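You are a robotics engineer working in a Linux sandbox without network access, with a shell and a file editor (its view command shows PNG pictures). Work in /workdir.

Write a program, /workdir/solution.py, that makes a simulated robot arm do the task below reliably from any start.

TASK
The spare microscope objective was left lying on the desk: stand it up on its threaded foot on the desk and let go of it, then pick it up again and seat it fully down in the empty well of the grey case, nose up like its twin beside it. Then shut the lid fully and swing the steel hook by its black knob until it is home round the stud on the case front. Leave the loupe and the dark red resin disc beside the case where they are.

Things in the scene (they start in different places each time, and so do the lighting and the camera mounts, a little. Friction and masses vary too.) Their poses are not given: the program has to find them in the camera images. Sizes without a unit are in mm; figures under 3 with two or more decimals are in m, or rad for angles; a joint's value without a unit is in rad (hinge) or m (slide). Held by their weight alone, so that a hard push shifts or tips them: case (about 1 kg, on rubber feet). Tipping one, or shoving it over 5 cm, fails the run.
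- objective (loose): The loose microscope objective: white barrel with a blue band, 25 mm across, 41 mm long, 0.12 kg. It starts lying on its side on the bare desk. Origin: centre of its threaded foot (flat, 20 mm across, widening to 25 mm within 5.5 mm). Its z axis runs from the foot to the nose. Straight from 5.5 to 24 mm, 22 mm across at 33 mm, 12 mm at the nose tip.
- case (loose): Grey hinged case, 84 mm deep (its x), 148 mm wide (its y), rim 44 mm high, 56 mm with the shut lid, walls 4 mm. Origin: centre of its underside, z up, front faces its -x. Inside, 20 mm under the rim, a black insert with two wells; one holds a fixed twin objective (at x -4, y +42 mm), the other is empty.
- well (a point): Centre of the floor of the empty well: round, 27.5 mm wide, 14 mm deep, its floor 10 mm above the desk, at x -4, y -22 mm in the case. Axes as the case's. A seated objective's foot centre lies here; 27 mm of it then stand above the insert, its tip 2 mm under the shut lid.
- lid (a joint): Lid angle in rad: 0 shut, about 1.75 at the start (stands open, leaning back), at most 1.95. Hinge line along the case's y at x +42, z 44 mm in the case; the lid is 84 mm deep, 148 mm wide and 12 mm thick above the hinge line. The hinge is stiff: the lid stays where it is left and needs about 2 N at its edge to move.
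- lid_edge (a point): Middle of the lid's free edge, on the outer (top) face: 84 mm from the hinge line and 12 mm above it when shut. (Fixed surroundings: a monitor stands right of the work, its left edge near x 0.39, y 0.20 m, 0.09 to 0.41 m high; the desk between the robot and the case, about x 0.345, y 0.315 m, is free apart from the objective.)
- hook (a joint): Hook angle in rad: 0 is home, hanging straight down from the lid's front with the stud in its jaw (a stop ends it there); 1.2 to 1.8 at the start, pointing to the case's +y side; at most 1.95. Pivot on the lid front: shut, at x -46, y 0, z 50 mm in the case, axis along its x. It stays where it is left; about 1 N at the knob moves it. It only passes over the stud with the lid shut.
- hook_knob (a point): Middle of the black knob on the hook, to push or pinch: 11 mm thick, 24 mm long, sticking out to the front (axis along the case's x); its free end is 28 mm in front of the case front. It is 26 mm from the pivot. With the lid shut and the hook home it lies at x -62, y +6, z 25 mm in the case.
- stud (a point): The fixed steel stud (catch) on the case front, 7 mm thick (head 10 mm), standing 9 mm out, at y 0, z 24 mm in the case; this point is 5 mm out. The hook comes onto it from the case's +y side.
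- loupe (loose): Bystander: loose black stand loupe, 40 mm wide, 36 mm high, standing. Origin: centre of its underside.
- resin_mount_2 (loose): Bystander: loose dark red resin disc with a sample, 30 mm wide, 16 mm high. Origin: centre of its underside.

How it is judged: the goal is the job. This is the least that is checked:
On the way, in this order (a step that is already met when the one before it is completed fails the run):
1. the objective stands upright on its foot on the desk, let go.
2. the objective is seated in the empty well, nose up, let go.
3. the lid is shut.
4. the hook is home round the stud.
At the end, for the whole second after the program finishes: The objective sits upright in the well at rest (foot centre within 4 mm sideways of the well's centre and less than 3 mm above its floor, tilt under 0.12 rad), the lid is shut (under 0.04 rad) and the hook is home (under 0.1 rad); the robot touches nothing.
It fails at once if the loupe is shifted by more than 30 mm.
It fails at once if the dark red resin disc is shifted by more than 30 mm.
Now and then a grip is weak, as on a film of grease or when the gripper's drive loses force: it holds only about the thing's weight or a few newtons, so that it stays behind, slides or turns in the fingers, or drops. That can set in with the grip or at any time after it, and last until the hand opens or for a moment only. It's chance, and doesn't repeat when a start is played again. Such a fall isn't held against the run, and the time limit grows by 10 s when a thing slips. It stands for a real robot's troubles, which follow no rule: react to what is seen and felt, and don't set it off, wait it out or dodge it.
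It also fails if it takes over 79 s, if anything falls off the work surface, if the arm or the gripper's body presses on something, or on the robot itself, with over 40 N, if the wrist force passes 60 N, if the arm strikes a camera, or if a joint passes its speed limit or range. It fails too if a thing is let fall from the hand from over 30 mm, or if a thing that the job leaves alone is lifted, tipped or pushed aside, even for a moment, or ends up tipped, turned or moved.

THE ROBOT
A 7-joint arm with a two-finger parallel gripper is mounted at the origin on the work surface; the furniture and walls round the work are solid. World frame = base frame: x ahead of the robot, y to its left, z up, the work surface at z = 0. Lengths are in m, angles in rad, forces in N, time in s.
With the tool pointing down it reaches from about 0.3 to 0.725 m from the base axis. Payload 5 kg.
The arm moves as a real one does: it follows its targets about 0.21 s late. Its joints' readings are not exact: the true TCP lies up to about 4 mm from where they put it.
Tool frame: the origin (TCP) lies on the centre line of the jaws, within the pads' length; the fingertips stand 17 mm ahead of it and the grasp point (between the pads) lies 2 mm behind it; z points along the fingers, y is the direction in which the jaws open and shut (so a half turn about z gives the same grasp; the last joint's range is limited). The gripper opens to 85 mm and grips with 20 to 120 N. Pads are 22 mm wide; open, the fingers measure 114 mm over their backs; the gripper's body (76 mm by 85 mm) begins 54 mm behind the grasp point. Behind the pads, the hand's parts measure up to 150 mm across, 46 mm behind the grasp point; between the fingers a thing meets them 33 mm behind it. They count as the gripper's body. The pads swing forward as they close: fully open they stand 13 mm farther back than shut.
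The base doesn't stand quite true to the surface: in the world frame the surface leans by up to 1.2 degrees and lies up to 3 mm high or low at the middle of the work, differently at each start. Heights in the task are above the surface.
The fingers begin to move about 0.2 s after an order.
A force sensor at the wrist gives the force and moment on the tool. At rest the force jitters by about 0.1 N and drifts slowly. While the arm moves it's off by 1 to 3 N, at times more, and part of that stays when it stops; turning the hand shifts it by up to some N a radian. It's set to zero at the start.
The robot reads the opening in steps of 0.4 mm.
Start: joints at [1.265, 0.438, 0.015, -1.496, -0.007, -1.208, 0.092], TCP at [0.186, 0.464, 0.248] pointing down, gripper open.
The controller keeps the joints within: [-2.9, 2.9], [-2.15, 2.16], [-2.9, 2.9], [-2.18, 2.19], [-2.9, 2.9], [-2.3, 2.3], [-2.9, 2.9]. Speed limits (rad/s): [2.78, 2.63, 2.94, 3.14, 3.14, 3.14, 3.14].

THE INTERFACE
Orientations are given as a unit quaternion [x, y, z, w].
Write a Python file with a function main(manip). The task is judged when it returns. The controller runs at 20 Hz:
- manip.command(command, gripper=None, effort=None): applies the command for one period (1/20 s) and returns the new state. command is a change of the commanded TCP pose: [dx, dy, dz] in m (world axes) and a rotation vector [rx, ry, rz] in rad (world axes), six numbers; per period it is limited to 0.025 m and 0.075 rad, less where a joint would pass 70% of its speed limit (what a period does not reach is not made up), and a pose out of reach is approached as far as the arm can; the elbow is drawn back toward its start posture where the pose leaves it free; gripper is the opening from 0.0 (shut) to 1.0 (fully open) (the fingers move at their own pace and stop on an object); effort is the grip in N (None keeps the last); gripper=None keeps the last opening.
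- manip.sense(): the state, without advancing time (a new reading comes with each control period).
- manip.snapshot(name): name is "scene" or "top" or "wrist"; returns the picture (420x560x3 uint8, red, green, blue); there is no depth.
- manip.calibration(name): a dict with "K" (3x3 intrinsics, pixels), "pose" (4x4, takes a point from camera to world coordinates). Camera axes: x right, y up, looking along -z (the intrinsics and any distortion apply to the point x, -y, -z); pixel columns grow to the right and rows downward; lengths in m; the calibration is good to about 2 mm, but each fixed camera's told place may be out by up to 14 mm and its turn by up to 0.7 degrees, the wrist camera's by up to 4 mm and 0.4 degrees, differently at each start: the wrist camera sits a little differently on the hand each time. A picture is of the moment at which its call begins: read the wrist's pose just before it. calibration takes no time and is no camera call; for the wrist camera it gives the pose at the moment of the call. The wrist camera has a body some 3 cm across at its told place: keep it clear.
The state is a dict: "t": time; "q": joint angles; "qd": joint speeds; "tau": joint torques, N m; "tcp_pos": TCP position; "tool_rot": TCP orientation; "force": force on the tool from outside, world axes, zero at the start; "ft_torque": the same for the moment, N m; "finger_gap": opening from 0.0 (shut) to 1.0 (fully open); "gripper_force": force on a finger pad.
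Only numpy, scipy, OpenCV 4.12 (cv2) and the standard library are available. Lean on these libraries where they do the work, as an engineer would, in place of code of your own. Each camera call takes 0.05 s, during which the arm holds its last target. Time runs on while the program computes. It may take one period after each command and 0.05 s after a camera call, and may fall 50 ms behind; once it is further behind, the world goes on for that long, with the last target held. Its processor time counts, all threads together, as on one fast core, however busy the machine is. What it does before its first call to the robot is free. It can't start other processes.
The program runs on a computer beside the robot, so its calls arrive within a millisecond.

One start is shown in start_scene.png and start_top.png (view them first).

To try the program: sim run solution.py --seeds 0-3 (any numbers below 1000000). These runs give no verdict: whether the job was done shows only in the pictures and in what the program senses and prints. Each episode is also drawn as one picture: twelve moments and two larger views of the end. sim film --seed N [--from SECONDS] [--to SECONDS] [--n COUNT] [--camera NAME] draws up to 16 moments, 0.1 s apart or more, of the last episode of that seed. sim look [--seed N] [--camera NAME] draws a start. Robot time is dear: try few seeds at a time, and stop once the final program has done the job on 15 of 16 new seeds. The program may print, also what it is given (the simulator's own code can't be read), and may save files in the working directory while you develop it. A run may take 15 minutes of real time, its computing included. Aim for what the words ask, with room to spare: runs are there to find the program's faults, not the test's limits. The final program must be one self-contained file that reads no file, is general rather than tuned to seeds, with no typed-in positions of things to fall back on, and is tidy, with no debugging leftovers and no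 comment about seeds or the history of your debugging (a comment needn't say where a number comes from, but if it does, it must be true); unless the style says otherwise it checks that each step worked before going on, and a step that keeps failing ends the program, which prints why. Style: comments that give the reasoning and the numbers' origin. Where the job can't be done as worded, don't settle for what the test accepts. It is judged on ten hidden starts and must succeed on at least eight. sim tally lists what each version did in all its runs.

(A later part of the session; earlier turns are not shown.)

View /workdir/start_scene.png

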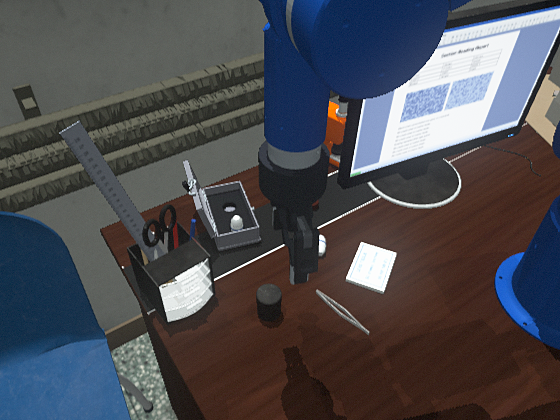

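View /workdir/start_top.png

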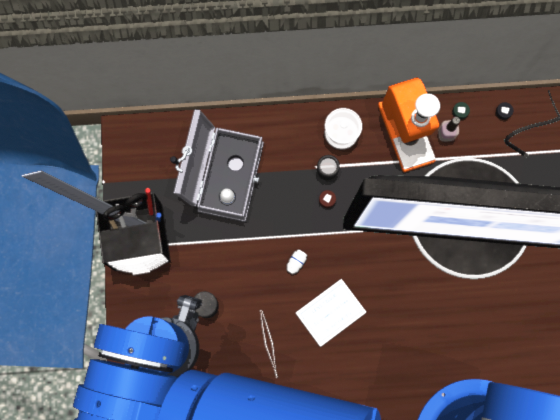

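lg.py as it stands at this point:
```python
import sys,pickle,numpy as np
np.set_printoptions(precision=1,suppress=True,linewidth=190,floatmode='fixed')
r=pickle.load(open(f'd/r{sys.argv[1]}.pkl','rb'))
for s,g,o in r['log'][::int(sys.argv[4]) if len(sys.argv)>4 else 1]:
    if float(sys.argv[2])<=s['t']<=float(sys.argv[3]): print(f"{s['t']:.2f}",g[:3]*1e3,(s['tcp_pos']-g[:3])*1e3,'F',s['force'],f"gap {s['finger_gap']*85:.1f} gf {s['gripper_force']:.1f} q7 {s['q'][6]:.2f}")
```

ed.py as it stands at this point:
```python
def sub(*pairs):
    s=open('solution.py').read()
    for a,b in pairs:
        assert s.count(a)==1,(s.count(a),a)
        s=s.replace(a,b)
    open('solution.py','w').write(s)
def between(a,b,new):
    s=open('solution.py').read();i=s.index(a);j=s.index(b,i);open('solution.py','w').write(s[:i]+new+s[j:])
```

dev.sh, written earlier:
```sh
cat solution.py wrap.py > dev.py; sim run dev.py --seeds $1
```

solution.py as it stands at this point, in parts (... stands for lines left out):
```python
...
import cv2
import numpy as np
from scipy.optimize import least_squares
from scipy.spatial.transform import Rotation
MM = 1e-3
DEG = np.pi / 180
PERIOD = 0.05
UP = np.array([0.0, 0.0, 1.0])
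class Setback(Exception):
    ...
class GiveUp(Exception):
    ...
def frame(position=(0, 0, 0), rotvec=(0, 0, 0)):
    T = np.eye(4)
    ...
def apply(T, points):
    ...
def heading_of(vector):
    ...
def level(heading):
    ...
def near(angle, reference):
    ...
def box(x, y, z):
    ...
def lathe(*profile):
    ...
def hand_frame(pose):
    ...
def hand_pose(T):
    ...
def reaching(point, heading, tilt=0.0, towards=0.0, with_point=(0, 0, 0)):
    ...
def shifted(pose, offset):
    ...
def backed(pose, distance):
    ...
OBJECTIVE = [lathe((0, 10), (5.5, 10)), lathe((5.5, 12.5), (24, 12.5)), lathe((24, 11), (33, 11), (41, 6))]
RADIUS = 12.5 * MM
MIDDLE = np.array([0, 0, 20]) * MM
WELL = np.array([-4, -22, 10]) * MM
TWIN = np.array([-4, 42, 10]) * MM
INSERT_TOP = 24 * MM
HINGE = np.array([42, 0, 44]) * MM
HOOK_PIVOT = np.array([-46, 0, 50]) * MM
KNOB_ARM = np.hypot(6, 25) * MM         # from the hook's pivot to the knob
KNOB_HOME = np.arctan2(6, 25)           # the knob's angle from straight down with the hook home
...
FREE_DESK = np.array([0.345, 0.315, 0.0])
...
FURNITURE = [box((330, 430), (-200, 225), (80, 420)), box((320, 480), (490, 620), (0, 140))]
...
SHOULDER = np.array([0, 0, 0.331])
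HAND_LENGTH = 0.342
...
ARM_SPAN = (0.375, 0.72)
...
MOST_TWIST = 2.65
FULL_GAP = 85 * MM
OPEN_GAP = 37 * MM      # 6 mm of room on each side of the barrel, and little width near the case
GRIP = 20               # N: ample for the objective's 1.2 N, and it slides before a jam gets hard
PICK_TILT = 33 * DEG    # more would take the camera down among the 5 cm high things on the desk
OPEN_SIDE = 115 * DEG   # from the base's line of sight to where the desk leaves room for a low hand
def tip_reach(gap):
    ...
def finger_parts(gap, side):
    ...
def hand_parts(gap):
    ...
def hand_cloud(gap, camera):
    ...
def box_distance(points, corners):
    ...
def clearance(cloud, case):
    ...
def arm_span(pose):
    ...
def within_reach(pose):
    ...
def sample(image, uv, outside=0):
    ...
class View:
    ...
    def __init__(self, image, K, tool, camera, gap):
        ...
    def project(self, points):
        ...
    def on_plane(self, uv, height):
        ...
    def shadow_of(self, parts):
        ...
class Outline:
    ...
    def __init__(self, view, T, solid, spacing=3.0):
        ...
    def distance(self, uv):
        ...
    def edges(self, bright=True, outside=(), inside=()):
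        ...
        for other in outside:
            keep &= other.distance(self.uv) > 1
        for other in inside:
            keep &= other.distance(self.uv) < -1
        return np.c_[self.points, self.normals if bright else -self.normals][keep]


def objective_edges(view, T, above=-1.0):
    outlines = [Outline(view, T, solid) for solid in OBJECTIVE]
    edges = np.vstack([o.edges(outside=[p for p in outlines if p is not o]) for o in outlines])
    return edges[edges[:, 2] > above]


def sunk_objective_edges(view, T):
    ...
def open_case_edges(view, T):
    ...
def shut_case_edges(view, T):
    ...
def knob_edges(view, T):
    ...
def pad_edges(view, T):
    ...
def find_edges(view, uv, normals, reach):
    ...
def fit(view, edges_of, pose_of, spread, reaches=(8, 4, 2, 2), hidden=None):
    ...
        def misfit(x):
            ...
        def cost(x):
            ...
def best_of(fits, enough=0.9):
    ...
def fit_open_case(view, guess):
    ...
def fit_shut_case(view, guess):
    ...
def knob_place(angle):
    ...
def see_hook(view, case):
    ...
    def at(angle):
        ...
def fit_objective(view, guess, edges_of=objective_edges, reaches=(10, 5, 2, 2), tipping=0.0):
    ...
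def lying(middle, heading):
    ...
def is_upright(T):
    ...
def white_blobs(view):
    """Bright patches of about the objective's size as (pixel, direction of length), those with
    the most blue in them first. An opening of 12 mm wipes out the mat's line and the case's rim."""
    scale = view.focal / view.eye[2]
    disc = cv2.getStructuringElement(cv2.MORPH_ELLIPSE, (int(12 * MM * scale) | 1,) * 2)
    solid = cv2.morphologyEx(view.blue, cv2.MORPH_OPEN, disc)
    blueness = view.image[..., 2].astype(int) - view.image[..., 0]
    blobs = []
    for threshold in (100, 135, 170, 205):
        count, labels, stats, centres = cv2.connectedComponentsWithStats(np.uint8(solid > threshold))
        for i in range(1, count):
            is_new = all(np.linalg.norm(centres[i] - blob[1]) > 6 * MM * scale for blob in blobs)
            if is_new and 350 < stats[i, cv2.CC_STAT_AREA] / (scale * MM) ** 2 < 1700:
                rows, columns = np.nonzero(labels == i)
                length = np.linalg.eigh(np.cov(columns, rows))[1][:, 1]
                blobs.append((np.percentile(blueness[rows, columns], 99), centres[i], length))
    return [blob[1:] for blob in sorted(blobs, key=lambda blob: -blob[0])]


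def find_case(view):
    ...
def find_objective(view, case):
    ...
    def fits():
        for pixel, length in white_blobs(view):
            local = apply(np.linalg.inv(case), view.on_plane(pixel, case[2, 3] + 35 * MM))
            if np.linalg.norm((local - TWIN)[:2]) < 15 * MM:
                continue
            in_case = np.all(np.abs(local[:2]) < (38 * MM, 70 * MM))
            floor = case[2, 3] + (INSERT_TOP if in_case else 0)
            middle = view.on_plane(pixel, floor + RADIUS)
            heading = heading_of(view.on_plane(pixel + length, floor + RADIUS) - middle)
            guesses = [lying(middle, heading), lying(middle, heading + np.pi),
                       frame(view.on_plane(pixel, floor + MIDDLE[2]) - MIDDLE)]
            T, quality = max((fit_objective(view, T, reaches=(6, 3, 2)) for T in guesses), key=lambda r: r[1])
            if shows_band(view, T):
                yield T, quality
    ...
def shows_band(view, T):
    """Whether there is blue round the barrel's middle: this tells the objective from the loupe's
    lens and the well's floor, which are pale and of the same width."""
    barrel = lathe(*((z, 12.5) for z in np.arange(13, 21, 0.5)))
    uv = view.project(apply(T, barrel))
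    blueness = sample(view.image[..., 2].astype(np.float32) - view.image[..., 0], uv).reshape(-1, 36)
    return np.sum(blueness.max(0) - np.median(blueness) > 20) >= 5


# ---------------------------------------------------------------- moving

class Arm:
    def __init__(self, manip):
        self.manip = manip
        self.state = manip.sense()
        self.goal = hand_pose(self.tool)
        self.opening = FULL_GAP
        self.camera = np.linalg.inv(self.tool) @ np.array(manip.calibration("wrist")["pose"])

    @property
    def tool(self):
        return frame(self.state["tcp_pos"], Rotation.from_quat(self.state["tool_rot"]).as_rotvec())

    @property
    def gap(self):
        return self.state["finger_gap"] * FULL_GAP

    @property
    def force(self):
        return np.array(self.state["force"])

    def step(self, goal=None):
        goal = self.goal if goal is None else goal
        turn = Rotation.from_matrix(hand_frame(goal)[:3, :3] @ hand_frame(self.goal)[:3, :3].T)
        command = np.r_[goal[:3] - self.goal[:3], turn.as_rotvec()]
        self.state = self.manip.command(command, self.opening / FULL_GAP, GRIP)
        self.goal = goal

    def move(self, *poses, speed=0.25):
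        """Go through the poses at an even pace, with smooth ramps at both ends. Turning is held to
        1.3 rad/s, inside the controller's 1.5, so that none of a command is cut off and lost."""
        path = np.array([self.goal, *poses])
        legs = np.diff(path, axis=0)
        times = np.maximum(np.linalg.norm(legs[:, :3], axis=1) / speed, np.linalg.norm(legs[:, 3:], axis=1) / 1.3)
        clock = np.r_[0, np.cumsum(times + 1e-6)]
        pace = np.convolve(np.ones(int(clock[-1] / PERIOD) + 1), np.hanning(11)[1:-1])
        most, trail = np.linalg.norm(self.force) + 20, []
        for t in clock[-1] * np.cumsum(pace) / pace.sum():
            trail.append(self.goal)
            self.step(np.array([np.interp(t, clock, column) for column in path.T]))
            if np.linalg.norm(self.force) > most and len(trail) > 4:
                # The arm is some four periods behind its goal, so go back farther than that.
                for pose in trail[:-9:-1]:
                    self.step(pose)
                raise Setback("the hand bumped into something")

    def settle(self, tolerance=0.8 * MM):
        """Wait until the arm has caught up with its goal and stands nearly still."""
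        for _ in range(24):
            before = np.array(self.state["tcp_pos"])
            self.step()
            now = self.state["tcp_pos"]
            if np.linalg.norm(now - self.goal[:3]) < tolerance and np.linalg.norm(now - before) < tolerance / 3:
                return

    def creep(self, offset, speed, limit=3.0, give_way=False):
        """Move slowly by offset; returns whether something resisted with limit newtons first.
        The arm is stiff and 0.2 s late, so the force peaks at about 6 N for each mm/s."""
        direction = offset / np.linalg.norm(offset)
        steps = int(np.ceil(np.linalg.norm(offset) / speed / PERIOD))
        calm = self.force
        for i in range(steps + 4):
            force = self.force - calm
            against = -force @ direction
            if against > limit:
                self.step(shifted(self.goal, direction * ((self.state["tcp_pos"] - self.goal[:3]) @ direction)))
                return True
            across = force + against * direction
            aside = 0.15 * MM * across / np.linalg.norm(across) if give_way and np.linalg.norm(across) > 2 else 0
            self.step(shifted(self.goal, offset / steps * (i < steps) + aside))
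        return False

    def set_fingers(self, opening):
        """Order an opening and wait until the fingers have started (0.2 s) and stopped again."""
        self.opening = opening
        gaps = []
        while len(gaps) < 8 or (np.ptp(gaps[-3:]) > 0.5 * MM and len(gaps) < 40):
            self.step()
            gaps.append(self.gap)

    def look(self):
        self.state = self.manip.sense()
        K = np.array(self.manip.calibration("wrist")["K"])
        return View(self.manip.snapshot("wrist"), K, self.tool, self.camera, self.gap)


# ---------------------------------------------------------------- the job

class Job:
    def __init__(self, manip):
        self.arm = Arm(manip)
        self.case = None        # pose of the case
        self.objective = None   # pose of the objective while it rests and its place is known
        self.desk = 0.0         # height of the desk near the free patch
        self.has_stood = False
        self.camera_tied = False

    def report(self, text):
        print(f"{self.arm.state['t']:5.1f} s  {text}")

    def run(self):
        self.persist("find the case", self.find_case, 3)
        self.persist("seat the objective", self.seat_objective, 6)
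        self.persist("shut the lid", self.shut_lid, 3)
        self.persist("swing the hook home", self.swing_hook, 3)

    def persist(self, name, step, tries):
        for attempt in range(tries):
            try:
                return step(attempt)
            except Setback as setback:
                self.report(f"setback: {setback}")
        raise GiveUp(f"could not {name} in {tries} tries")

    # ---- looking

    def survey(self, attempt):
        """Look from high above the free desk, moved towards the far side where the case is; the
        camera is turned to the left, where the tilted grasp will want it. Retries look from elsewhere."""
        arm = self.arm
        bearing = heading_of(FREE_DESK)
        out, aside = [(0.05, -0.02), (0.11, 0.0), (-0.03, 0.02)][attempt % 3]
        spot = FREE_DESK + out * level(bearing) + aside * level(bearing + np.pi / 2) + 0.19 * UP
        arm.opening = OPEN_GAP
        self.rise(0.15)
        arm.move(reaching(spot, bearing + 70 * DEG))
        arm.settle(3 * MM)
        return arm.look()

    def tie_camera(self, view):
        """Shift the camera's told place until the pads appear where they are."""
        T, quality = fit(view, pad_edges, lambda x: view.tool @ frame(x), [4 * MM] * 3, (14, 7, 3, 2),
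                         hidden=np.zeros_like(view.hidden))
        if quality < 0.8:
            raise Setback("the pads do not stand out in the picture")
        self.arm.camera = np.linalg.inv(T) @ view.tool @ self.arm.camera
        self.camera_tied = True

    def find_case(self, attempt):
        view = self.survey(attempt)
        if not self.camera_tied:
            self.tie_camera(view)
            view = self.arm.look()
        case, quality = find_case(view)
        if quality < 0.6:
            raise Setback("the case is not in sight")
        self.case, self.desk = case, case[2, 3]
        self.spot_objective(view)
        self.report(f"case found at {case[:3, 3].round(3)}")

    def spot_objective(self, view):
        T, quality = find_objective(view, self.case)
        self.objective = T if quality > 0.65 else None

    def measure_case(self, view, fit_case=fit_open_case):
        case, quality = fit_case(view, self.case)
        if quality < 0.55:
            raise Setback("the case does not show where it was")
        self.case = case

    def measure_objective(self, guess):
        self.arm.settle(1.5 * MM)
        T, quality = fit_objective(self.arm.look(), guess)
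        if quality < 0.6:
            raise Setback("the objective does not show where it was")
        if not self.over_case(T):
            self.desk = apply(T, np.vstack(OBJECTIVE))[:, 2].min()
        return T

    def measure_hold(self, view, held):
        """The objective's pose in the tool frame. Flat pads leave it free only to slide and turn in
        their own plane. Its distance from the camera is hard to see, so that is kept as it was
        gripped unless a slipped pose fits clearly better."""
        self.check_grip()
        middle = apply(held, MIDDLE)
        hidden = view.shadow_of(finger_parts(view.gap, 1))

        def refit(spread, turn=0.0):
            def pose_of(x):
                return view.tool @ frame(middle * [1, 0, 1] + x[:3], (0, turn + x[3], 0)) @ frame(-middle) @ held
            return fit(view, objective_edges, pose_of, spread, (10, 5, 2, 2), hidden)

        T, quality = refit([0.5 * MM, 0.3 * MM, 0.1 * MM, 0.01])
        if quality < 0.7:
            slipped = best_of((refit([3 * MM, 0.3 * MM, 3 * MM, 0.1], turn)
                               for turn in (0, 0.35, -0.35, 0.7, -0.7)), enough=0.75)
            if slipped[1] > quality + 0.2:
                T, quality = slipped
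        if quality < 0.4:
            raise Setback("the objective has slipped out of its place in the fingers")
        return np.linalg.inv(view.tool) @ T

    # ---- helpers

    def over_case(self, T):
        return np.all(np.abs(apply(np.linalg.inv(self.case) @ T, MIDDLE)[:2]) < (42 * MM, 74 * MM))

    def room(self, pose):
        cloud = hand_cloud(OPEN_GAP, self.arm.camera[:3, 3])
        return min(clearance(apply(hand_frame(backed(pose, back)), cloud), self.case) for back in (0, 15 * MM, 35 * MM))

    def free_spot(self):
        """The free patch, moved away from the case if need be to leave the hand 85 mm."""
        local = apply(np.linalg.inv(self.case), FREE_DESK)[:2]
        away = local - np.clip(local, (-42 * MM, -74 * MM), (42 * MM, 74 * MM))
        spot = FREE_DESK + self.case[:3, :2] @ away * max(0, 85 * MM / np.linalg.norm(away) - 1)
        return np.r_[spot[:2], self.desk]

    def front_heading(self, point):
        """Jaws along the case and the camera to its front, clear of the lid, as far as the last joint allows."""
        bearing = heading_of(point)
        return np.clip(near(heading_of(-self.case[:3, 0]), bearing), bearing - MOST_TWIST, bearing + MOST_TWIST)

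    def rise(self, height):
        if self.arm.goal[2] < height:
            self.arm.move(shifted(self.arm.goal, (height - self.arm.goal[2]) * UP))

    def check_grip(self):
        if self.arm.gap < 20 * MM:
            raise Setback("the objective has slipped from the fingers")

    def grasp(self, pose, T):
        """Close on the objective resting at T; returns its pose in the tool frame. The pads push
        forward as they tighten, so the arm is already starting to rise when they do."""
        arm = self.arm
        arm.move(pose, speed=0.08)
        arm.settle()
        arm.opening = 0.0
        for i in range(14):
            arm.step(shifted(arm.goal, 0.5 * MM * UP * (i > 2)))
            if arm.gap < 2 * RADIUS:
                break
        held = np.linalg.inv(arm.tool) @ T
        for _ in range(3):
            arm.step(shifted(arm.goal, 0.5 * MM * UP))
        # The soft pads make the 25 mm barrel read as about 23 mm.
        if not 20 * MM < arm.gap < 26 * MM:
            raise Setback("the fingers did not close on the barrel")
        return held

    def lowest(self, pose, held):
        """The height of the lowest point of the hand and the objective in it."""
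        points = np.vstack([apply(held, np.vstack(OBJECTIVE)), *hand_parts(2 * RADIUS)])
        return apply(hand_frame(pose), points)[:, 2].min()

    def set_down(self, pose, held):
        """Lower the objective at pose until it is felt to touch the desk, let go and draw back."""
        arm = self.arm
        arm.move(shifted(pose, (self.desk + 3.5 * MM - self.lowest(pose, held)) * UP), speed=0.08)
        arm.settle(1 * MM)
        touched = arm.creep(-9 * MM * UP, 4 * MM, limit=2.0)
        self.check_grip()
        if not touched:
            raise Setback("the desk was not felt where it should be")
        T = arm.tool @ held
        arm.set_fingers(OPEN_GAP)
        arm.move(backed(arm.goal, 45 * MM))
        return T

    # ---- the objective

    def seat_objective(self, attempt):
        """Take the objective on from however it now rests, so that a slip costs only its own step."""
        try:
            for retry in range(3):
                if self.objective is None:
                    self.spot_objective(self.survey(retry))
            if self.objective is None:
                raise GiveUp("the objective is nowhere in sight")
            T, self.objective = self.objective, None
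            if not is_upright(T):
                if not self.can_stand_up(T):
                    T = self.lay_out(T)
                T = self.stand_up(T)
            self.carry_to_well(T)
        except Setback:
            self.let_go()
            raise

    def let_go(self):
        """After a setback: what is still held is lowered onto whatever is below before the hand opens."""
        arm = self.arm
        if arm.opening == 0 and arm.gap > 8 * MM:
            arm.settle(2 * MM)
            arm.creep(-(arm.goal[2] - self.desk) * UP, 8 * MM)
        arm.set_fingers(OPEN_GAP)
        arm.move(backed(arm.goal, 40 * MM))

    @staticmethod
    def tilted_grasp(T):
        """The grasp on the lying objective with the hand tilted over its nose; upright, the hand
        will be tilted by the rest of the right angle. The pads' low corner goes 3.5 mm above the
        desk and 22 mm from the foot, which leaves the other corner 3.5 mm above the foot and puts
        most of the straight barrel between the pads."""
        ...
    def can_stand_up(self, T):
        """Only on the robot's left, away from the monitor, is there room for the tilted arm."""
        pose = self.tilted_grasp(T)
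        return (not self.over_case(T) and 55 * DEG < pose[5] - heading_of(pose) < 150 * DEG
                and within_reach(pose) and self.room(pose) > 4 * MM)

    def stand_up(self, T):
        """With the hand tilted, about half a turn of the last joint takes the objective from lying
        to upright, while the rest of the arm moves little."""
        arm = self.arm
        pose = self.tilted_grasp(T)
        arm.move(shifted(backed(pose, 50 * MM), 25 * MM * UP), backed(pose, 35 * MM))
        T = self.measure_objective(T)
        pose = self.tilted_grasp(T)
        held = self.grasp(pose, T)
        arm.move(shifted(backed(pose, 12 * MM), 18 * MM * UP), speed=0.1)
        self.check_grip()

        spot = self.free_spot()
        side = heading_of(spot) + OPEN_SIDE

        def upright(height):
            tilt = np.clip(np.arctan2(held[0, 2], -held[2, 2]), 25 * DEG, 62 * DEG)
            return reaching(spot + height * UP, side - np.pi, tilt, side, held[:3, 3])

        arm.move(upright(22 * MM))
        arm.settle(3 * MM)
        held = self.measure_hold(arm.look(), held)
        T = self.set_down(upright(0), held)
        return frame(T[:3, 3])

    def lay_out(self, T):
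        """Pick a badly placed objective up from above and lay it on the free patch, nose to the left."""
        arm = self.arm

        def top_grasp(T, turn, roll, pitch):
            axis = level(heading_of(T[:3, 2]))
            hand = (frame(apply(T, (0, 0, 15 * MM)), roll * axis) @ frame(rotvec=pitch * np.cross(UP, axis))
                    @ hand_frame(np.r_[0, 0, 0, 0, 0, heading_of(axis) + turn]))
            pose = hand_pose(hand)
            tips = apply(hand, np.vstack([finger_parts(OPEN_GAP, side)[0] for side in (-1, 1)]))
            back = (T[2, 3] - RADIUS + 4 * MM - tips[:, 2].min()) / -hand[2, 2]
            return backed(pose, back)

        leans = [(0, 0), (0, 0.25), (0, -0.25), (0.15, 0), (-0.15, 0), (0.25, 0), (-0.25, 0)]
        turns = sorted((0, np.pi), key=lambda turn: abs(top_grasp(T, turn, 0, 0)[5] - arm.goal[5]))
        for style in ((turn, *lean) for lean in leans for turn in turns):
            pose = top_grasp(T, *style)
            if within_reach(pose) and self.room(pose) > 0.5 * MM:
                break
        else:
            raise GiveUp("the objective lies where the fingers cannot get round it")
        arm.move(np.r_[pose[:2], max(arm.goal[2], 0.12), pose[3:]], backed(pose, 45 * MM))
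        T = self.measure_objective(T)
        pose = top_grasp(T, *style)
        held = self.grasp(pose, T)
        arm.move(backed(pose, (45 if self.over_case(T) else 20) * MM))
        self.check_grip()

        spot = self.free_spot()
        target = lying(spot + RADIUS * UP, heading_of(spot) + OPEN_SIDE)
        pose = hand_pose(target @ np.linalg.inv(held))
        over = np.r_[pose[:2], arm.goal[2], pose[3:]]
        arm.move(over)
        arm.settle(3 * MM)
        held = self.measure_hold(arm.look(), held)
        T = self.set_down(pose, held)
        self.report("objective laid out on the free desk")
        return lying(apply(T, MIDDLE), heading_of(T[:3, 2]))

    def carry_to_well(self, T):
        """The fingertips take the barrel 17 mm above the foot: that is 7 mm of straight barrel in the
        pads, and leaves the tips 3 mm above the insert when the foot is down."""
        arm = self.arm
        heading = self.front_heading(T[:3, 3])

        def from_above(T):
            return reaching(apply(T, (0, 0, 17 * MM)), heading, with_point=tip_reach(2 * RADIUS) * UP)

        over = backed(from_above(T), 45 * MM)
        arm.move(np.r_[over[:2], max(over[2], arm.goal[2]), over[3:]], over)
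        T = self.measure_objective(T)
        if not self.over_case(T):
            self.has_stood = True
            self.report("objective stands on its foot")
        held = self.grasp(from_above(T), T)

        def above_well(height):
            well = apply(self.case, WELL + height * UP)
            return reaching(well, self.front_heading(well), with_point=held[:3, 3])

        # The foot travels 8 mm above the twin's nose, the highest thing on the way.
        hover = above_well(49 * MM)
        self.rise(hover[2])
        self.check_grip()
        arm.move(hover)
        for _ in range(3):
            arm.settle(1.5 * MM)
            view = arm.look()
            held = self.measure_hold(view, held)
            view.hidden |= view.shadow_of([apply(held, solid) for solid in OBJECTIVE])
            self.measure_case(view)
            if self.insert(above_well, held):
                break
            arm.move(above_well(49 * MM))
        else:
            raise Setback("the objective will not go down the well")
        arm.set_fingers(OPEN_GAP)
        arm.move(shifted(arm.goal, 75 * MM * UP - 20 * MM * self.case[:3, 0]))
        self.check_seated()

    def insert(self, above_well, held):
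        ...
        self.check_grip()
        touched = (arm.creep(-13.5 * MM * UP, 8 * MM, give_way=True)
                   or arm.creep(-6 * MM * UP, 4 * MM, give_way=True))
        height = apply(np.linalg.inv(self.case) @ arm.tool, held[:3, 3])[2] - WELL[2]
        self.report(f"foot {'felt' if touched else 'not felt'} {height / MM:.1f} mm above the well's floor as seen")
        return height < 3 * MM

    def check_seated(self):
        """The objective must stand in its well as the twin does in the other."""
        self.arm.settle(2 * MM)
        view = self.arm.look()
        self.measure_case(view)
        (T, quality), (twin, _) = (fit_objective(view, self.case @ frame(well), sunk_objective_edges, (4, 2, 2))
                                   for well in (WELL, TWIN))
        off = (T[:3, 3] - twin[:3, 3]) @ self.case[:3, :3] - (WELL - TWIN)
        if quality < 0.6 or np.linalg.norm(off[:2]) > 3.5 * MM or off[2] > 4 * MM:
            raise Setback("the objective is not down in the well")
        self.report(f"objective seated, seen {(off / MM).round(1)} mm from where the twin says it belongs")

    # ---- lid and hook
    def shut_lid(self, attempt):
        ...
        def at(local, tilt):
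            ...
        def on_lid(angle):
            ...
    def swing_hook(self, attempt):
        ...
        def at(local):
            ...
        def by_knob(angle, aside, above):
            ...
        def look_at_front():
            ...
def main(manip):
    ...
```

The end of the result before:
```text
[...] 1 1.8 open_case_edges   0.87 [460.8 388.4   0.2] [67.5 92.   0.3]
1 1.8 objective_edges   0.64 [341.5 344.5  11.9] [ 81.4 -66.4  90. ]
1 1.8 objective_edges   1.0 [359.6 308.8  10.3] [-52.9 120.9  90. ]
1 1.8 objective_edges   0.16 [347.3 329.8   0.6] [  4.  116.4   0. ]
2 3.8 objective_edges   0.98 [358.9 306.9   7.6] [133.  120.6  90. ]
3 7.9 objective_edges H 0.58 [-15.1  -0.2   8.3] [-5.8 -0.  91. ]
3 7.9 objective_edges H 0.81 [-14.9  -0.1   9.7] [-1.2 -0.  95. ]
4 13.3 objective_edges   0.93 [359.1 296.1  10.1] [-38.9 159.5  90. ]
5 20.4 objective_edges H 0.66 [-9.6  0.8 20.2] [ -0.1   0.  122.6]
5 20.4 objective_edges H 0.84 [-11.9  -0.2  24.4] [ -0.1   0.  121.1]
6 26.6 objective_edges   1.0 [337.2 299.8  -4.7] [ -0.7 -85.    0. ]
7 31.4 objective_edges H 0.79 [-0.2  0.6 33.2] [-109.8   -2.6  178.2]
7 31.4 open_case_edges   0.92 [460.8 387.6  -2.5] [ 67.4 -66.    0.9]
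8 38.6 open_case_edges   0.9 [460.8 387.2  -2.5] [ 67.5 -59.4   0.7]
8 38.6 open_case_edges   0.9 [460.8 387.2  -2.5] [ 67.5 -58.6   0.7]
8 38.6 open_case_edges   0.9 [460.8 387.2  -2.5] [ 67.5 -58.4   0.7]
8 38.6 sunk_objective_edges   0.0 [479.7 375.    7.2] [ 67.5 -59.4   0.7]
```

```bash
cd /workdir; python3 lg.py 221078 17.5 18.3; python3 - <<'E'
from ed import *
sub(("""Turning is held to
        1.3 rad/s, inside the controller's 1.5, so that none of a command is cut off and lost.\"\"\"""",
"""Turning is held to
        1.3 rad/s and leaning, which swings the whole arm, to 0.65: within these the controller
        cuts nothing off a command, and the goal kept here stays the one it holds.\"\"\""""),
("        times = np.maximum(np.linalg.norm(legs[:, :3], axis=1) / speed, np.linalg.norm(legs[:, 3:], axis=1) / 1.3)\n",
"        times = np.maximum(np.linalg.norm(legs[:, :3], axis=1) / speed,\n                           np.linalg.norm(legs[:, 3:] / (0.65, 0.65, 1.3), axis=1))\n"),
("    scale = view.focal / view.eye[2]\n","    scale = view.focal / np.linalg.norm(view.on_plane(np.array(view.blue.shape[::-1]) / 2, RADIUS) - view.eye)\n"),
("(100, 135, 170, 205)","(170, 135, 205, 100, 70, 50)"),
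("def objective_edges(view, T, above=-1.0):\n    outlines = [Outline(view, T, solid) for","def objective_edges(view, T, above=-1.0):\n    outlines = [Outline(view, T, solid, 2) for"),
("        if quality < 0.6:\n            raise Setback(\"the case is not in sight\")","        if quality < 0.45:\n            raise Setback(\"the case is not in sight\")"),
("        if quality < 0.55:\n            raise Setback(\"the case does","        if quality < 0.5:\n            raise Setback(\"the case does"),
("        self.has_stood = False\n",""),
("self.rise(0.15)","self.rise(0.17)"),
("self.seat_objective, 6)","self.seat_objective, 8)"),
("            T, quality = max((fit_objective(view, T, reaches=(6, 3, 2)) for T in guesses), key=lambda r: r[1])\n",
 "            # In the case it may lean on a wall or into the well.\n            T, quality = best_of(fit_objective(view, T, reaches=(6, 3, 2), tipping=0.2 * in_case) for T in guesses)\n"),
("            if shows_band(view, T):","            if quality > 0 and shows_band(view, T):"),
("T, quality = fit_objective(self.arm.look(), guess)","T, quality = fit_objective(self.arm.look(), guess, tipping=0.05 * self.over_case(guess))"),
("""        return min(clearance(apply(hand_frame(backed(pose, back)), cloud), self.case) for back in (0, 15 * MM, 35 * MM))
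""","""        return min(clearance(apply(hand_frame(pose), cloud), self.case) for pose in np.linspace(start, end, count))

    def room_to_grasp(self, pose):
        return self.room(backed(pose, 35 * MM), pose, 3)

    def travel(self, *poses):
        \"\"\"Take the open hand to the poses, by way of a height above the lid if the straight way is tight.\"\"\"
        arm = self.arm
        if self.room(arm.goal, poses[0], 8) < 10 * MM:
            self.rise(0.19)
            arm.move(np.r_[poses[0][:2], arm.goal[2], poses[0][3:]])
        arm.move(*poses)
"""),
("def room(self, pose):\n","def room(self, start, end, count):\n"),
("self.room(pose) > 4 * MM","self.room_to_grasp(pose) > 4 * MM"),
("arm.move(shifted(backed(pose, 50 * MM), 25 * MM * UP), backed(pose, 35 * MM))","self.travel(shifted(backed(pose, 50 * MM), 25 * MM * UP), backed(pose, 35 * MM))"),
("""            raise Setback("the fingers did not close on the barrel")
""","""            raise Setback("the fingers did not close on the barrel")
        if arm.state["gripper_force"] < GRIP / 3:
            raise Setback("the grip is weak")
"""),
("0.5 * MM * UP * (i > 2)","0.5 * MM * UP * (i > 1)"),
)
between("    def set_down(","    @staticmethod",'''    def draw_back(self):
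        """Open the hand and take it clear of a standing objective."""
        self.arm.set_fingers(OPEN_GAP)
        self.arm.move(backed(self.arm.goal, 25 * MM), shifted(backed(self.arm.goal, 40 * MM), 20 * MM * UP))

    def set_down(self, pose, held):
        """Lower the objective at pose until it is felt to touch the desk, and let go. The feeling
        starts 8 mm up, as the arm's error has changed with its posture since the desk was seen."""
        arm = self.arm
        arm.move(shifted(pose, (self.desk + 8 * MM - self.lowest(pose, held)) * UP), speed=0.08)
        arm.settle(2 * MM)
        touched = arm.creep(-16 * MM * UP, 6 * MM, limit=2.0)
        self.check_grip()
        if not touched:
            raise Setback("the desk was not felt where it should be")
        T = arm.tool @ held
        self.report(f"desk felt {(self.lowest(hand_pose(arm.tool), held) - self.desk) / MM:.1f} mm above where it was seen")
        self.draw_back()
        return T

    # ---- the objective

    def seat_objective(self, attempt):
        """Take the objective on from however it now rests, so that a slip costs only its own step."""
        T = self.locate_objective()
        try:
            if not is_upright(T) and not self.can_stand_up(T):
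                T = self.lay_out(T)
            if not is_upright(T):
                T = self.stand_up(T)
            self.carry_to_well(T)
        except Setback:
            self.let_go()
            raise

    def locate_objective(self):
        """Where it was last seen, or else wherever it has got to: look from here, then from higher up."""
        if self.objective is None:
            self.arm.settle(3 * MM)
            self.spot_objective(self.arm.look())
        for attempt in range(3):
            if self.objective is None:
                self.spot_objective(self.survey(attempt))
        if self.objective is None:
            raise GiveUp("the objective is nowhere in sight")
        T, self.objective = self.objective, None
        return T

    def let_go(self):
        """After a setback: what is still held is lowered onto whatever is below before the hand opens."""
        arm = self.arm
        if arm.opening == 0:
            if arm.gap > 8 * MM:
                arm.settle(2 * MM)
                if arm.force[2] < 5:
                    arm.creep((self.desk - arm.goal[2]) * UP, 8 * MM)
            self.draw_back()

''')
between("    def lay_out(","        def above_well(",'''    def top_grasp(self, T, turn, roll, pitch):
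        """A grasp from above across the lying objective, the fingertips 4 mm above what it rests on.
        The hand may be turned half round, rolled about the objective and pitched along it."""
        axis = level(heading_of(T[:3, 2]))
        hand = (frame(apply(T, (0, 0, 15 * MM)), roll * axis) @ frame(rotvec=pitch * np.cross(UP, axis))
                @ hand_frame(np.r_[0, 0, 0, 0, 0, heading_of(axis) + turn]))
        floor = self.case[2, 3] + INSERT_TOP if self.over_case(T) else T[2, 3] - RADIUS
        lowest = apply(hand, np.vstack(hand_parts(OPEN_GAP)))[:, 2].min()
        return backed(hand_pose(hand), (floor + 4 * MM - lowest) / -hand[2, 2])

    def lay_out(self, T):
        """Pick a badly placed objective up from above and lay it on the free patch, nose to the left."""
        arm = self.arm
        leans = [(0, 0), (0, 0.25), (0, -0.25), (0.15, 0), (-0.15, 0), (0.3, 0), (-0.3, 0)]
        turns = sorted((0, np.pi), key=lambda turn: abs(self.top_grasp(T, turn, 0, 0)[5] - arm.goal[5]))
        for style in ((turn, *lean) for lean in leans for turn in turns):
            pose = self.top_grasp(T, *style)
            if within_reach(pose) and self.room_to_grasp(pose) > 0:
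                break
        else:
            raise GiveUp("the objective lies where the fingers cannot get round it")
        self.travel(backed(pose, 65 * MM), backed(pose, 45 * MM))
        T = self.measure_objective(T)
        held = self.grasp(self.top_grasp(T, *style), T)
        arm.move(backed(arm.goal, (45 if self.over_case(T) else 20) * MM))
        self.check_grip()

        spot = self.free_spot()
        turn = heading_of(spot) + np.pi / 2 - heading_of(T[:3, 2])
        pose = hand_pose(frame(spot, turn * UP) @ frame(-apply(T, MIDDLE)) @ T @ np.linalg.inv(held))
        # Out of the case first, and only then turn the hand.
        height = arm.goal[2]
        if self.over_case(T):
            arm.move(np.r_[pose[:2], height, arm.goal[3:]])
        arm.move(np.r_[pose[:2], height, pose[3:]])
        arm.settle(3 * MM)
        held = self.measure_hold(arm.look(), held)
        T = self.set_down(pose, held)
        if abs(T[2, 2]) > 0.2:
            raise Setback("the objective was set down askew")
        self.report("objective laid out on the free desk")
        return lying(apply(T, MIDDLE), heading_of(T[:3, 2]))

    def carry_to_well(self, T):
        """The fingertips take the barrel about 17 mm above the foot: that is 7 mm of straight barrel
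        in the pads, and leaves the tips 3 mm above the insert when the foot is down."""
        arm = self.arm
        heading = self.front_heading(T[:3, 3])

        def from_above(T):
            return reaching(apply(T, (0, 0, 16.5 * MM)), heading, with_point=tip_reach(2 * RADIUS) * UP)

        self.travel(backed(from_above(T), 50 * MM))
        if self.over_case(T) and self.is_seated():
            return
        T = self.measure_objective(T)
        self.report("objective stands on its foot")
        if self.room_to_grasp(from_above(T)) < 0:
            raise GiveUp("the objective stands where the fingers cannot get round it")
        held = self.grasp(from_above(T), T)

''')
sub(("""        arm.move(shifted(arm.goal, 75 * MM * UP - 20 * MM * self.case[:3, 0]))
        self.check_seated()
""","""        arm.move(shifted(arm.goal, 70 * MM * UP))
        if not self.is_seated():
            raise Setback("the objective is not down in the well")
"""),("def check_seated(self)","def is_seated(self)"),
("""        if quality < 0.6 or np.linalg.norm(off[:2]) > 3.5 * MM or off[2] > 4 * MM:
            raise Setback("the objective is not down in the well")
""","""        if quality < 0.6 or np.linalg.norm(off[:2]) > 3.5 * MM or off[2] > 5 * MM:
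            return False
"""),("mm from where the twin says it belongs\")\n","mm from where the twin says it belongs\")\n        return True\n"),
("# The foot travels 8 mm above the twin's nose, the highest thing on the way.","# The foot travels 15 mm above the rim, in case it slides down in the pads on the way."))
E
sh dev.sh 2,4,5,6
```

```text
17.52 [329.4 284.4  26.9] [0.3 0.3 1.3] F [-0.4 -0.3 -0.2] gap 37.1 gf 0.0 q7 2.48
17.57 [329.4 284.4  26.9] [0.3 0.3 1.1] F [-0.4 -0.2 -0.1] gap 37.1 gf 0.0 q7 2.48
17.62 [329.4 284.4  26.9] [0.3 0.3 0.9] F [-0.4 -0.4 -0.1] gap 37.1 gf 0.0 q7 2.48
17.68 [329.4 284.4  26.9] [0.2 0.2 0.6] F [-0.2 -0.5  0.1] gap 37.1 gf 0.0 q7 2.48
17.73 [329.4 284.4  26.9] [0.1 0.2 0.4] F [-0.0 -0.4  0.0] gap 37.1 gf 0.0 q7 2.48
17.77 [329.4 284.4  26.9] [0.0 0.1 0.2] F [-0.1 -0.2 -0.0] gap 37.1 gf 0.0 q7 2.48
17.82 [329.4 284.4  26.9] [-0.1  0.0  0.0] F [-0.4 -0.1 -0.2] gap 37.1 gf 0.0 q7 2.48
17.88 [329.4 284.4  27.4] [-0.1 -0.1 -0.6] F [-0.3 -0.2 -0.0] gap 37.1 gf 0.0 q7 2.48
17.93 [329.4 284.4  27.9] [-0.2 -0.2 -1.3] F [-0.1 -0.2 -0.2] gap 31.2 gf 0.0 q7 2.49
17.98 [329.4 284.4  28.4] [-0.3 -0.3 -1.9] F [-3.5  0.7  6.4] gap 23.8 gf 8.7 q7 2.49
18.02 [329.4 284.4  28.9] [-0.3 -0.3 -2.5] F [-4.3  0.5 19.4] gap 23.4 gf 21.1 q7 2.49
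18.07 [329.4 284.4  29.4] [-0.2 -0.3 -3.0] F [-6.5  0.2 24.3] gap 23.4 gf 21.5 q7 2.49
18.12 [329.4 284.4  29.9] [-0.2 -0.3 -3.6] F [-8.5 -0.5 27.7] gap 23.4 gf 21.8 q7 2.49
18.18 [329.4 284.4  30.1] [ 0.0 -0.2 -3.6] F [-3.6 -1.0 13.7] gap 23.4 gf 20.6 q7 2.49
18.23 [329.4 284.4  31.2] [ 0.0 -0.3 -4.6] F [0.2 0.1 0.4] gap 23.4 gf 19.6 q7 2.49
18.27 [329.4 284.4  33.9] [-0.1 -0.5 -7.1] F [-0.2 -0.4 -1.3] gap 23.4 gf 19.7 q7 2.49
seed 2: ran (55.7 s, 0.6 s of it while the program computed)
  peaks (forces smoothed over 0.04 s; joint_speed as a share of its limit): {'wrist_N': 17.37, 'joint_speed': 0.37}
  printed:
      1.8 s  case found at [0.461 0.388 0.   ]
     10.3 s  desk felt -1.1 mm above where it was seen
     11.4 s  objective laid out on the free desk
     21.4 s  desk felt 4.4 mm above where it was seen
     25.7 s  objective stands on its foot
     35.6 s  foot felt -1.0 mm above the well's floor as seen
     37.0 s  objective seated, seen [-0.3  1.8  0.2] mm from where the twin says it belongs
     43.7 s  lid shut, felt 1.0 mm above its shut height
     54.3 s  hook's stop felt -2.4 mm short of its place; knob seen at -0.00 rad on 24% of its outline
     54.3 s  done
    saved 247611
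seed 4: ran (46.13 s, 0.28 s of it while the program computed)
  peaks (forces smoothed over 0.04 s; joint_speed as a share of its limit): {'wrist_N': 14.0, 'joint_speed': 0.38}
  printed:
      1.8 s  case found at [0.496 0.392 0.001]
     11.8 s  desk felt 4.9 mm above where it was seen
     16.2 s  objective stands on its foot
     25.7 s  foot felt -0.0 mm above the well's floor as seen
     27.1 s  objective seated, seen [0.4 1.  0. ] mm from where the twin says it belongs
     33.9 s  lid shut, felt 0.5 mm above its shut height
     44.7 s  hook's stop felt -1.5 mm short of its place; knob seen at 0.00 rad on 18% of its outline
     44.7 s  done
    saved 246641
seed 5: ran (58.82 s, 0.92 s of it while the program computed)
  peaks (forces smoothed over 0.04 s; joint_speed as a share of its limit): {'wrist_N': 21.96, 'joint_speed': 0.37}
  printed:
      1.8 s  setback: the case is not in sight
      2.9 s  case found at [0.487 0.399 0.002]
     13.9 s  desk felt 4.1 mm above where it was seen
     18.3 s  objective stands on its foot
     27.4 s  foot felt -0.5 mm above the well's floor as seen
     28.7 s  objective seated, seen [-1.1  1.4  1.5] mm from where the twin says it belongs
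     36.0 s  lid shut, felt 1.0 mm above its shut height
     47.1 s  hook's stop not felt -3.2 mm short of its place; knob seen at 0.01 rad on 37% of its outline
     47.1 s  setback: the hook is not home
     57.4 s  hook's stop felt -1.8 mm short of its place; knob seen at 0.01 rad on 31% of its outline
     57.4 s  done
    saved 247667
seed 6: ran (46.12 s, 0.47 s of it while the program computed)
  peaks (forces smoothed over 0.04 s; joint_speed as a share of its limit): {'wrist_N': 10.29, 'joint_speed': 0.38}
  printed:
      1.9 s  case found at [ 0.475  0.389 -0.   ]
     12.5 s  desk felt 4.8 mm above where it was seen
     16.9 s  objective stands on its foot
     25.7 s  foot felt 0.2 mm above the well's floor as seen
     27.0 s  objective seated, seen [0.4 0.4 0. ] mm from where the twin says it belongs
     34.0 s  lid shut, felt 0.7 mm above its shut height
     44.7 s  hook's stop felt -1.5 mm short of its place; knob seen at 0.01 rad on 81% of its outline
     44.7 s  done
    saved 246803
seed 2 drawn, picture: /workdir/pics/film_14_2.png
seed 4 drawn, picture: /workdir/pics/film_14_4.png
seed 5 drawn, picture: /workdir/pics/film_14_5.png
seed 6 drawn, picture: /workdir/pics/film_14_6.png
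4 run
```

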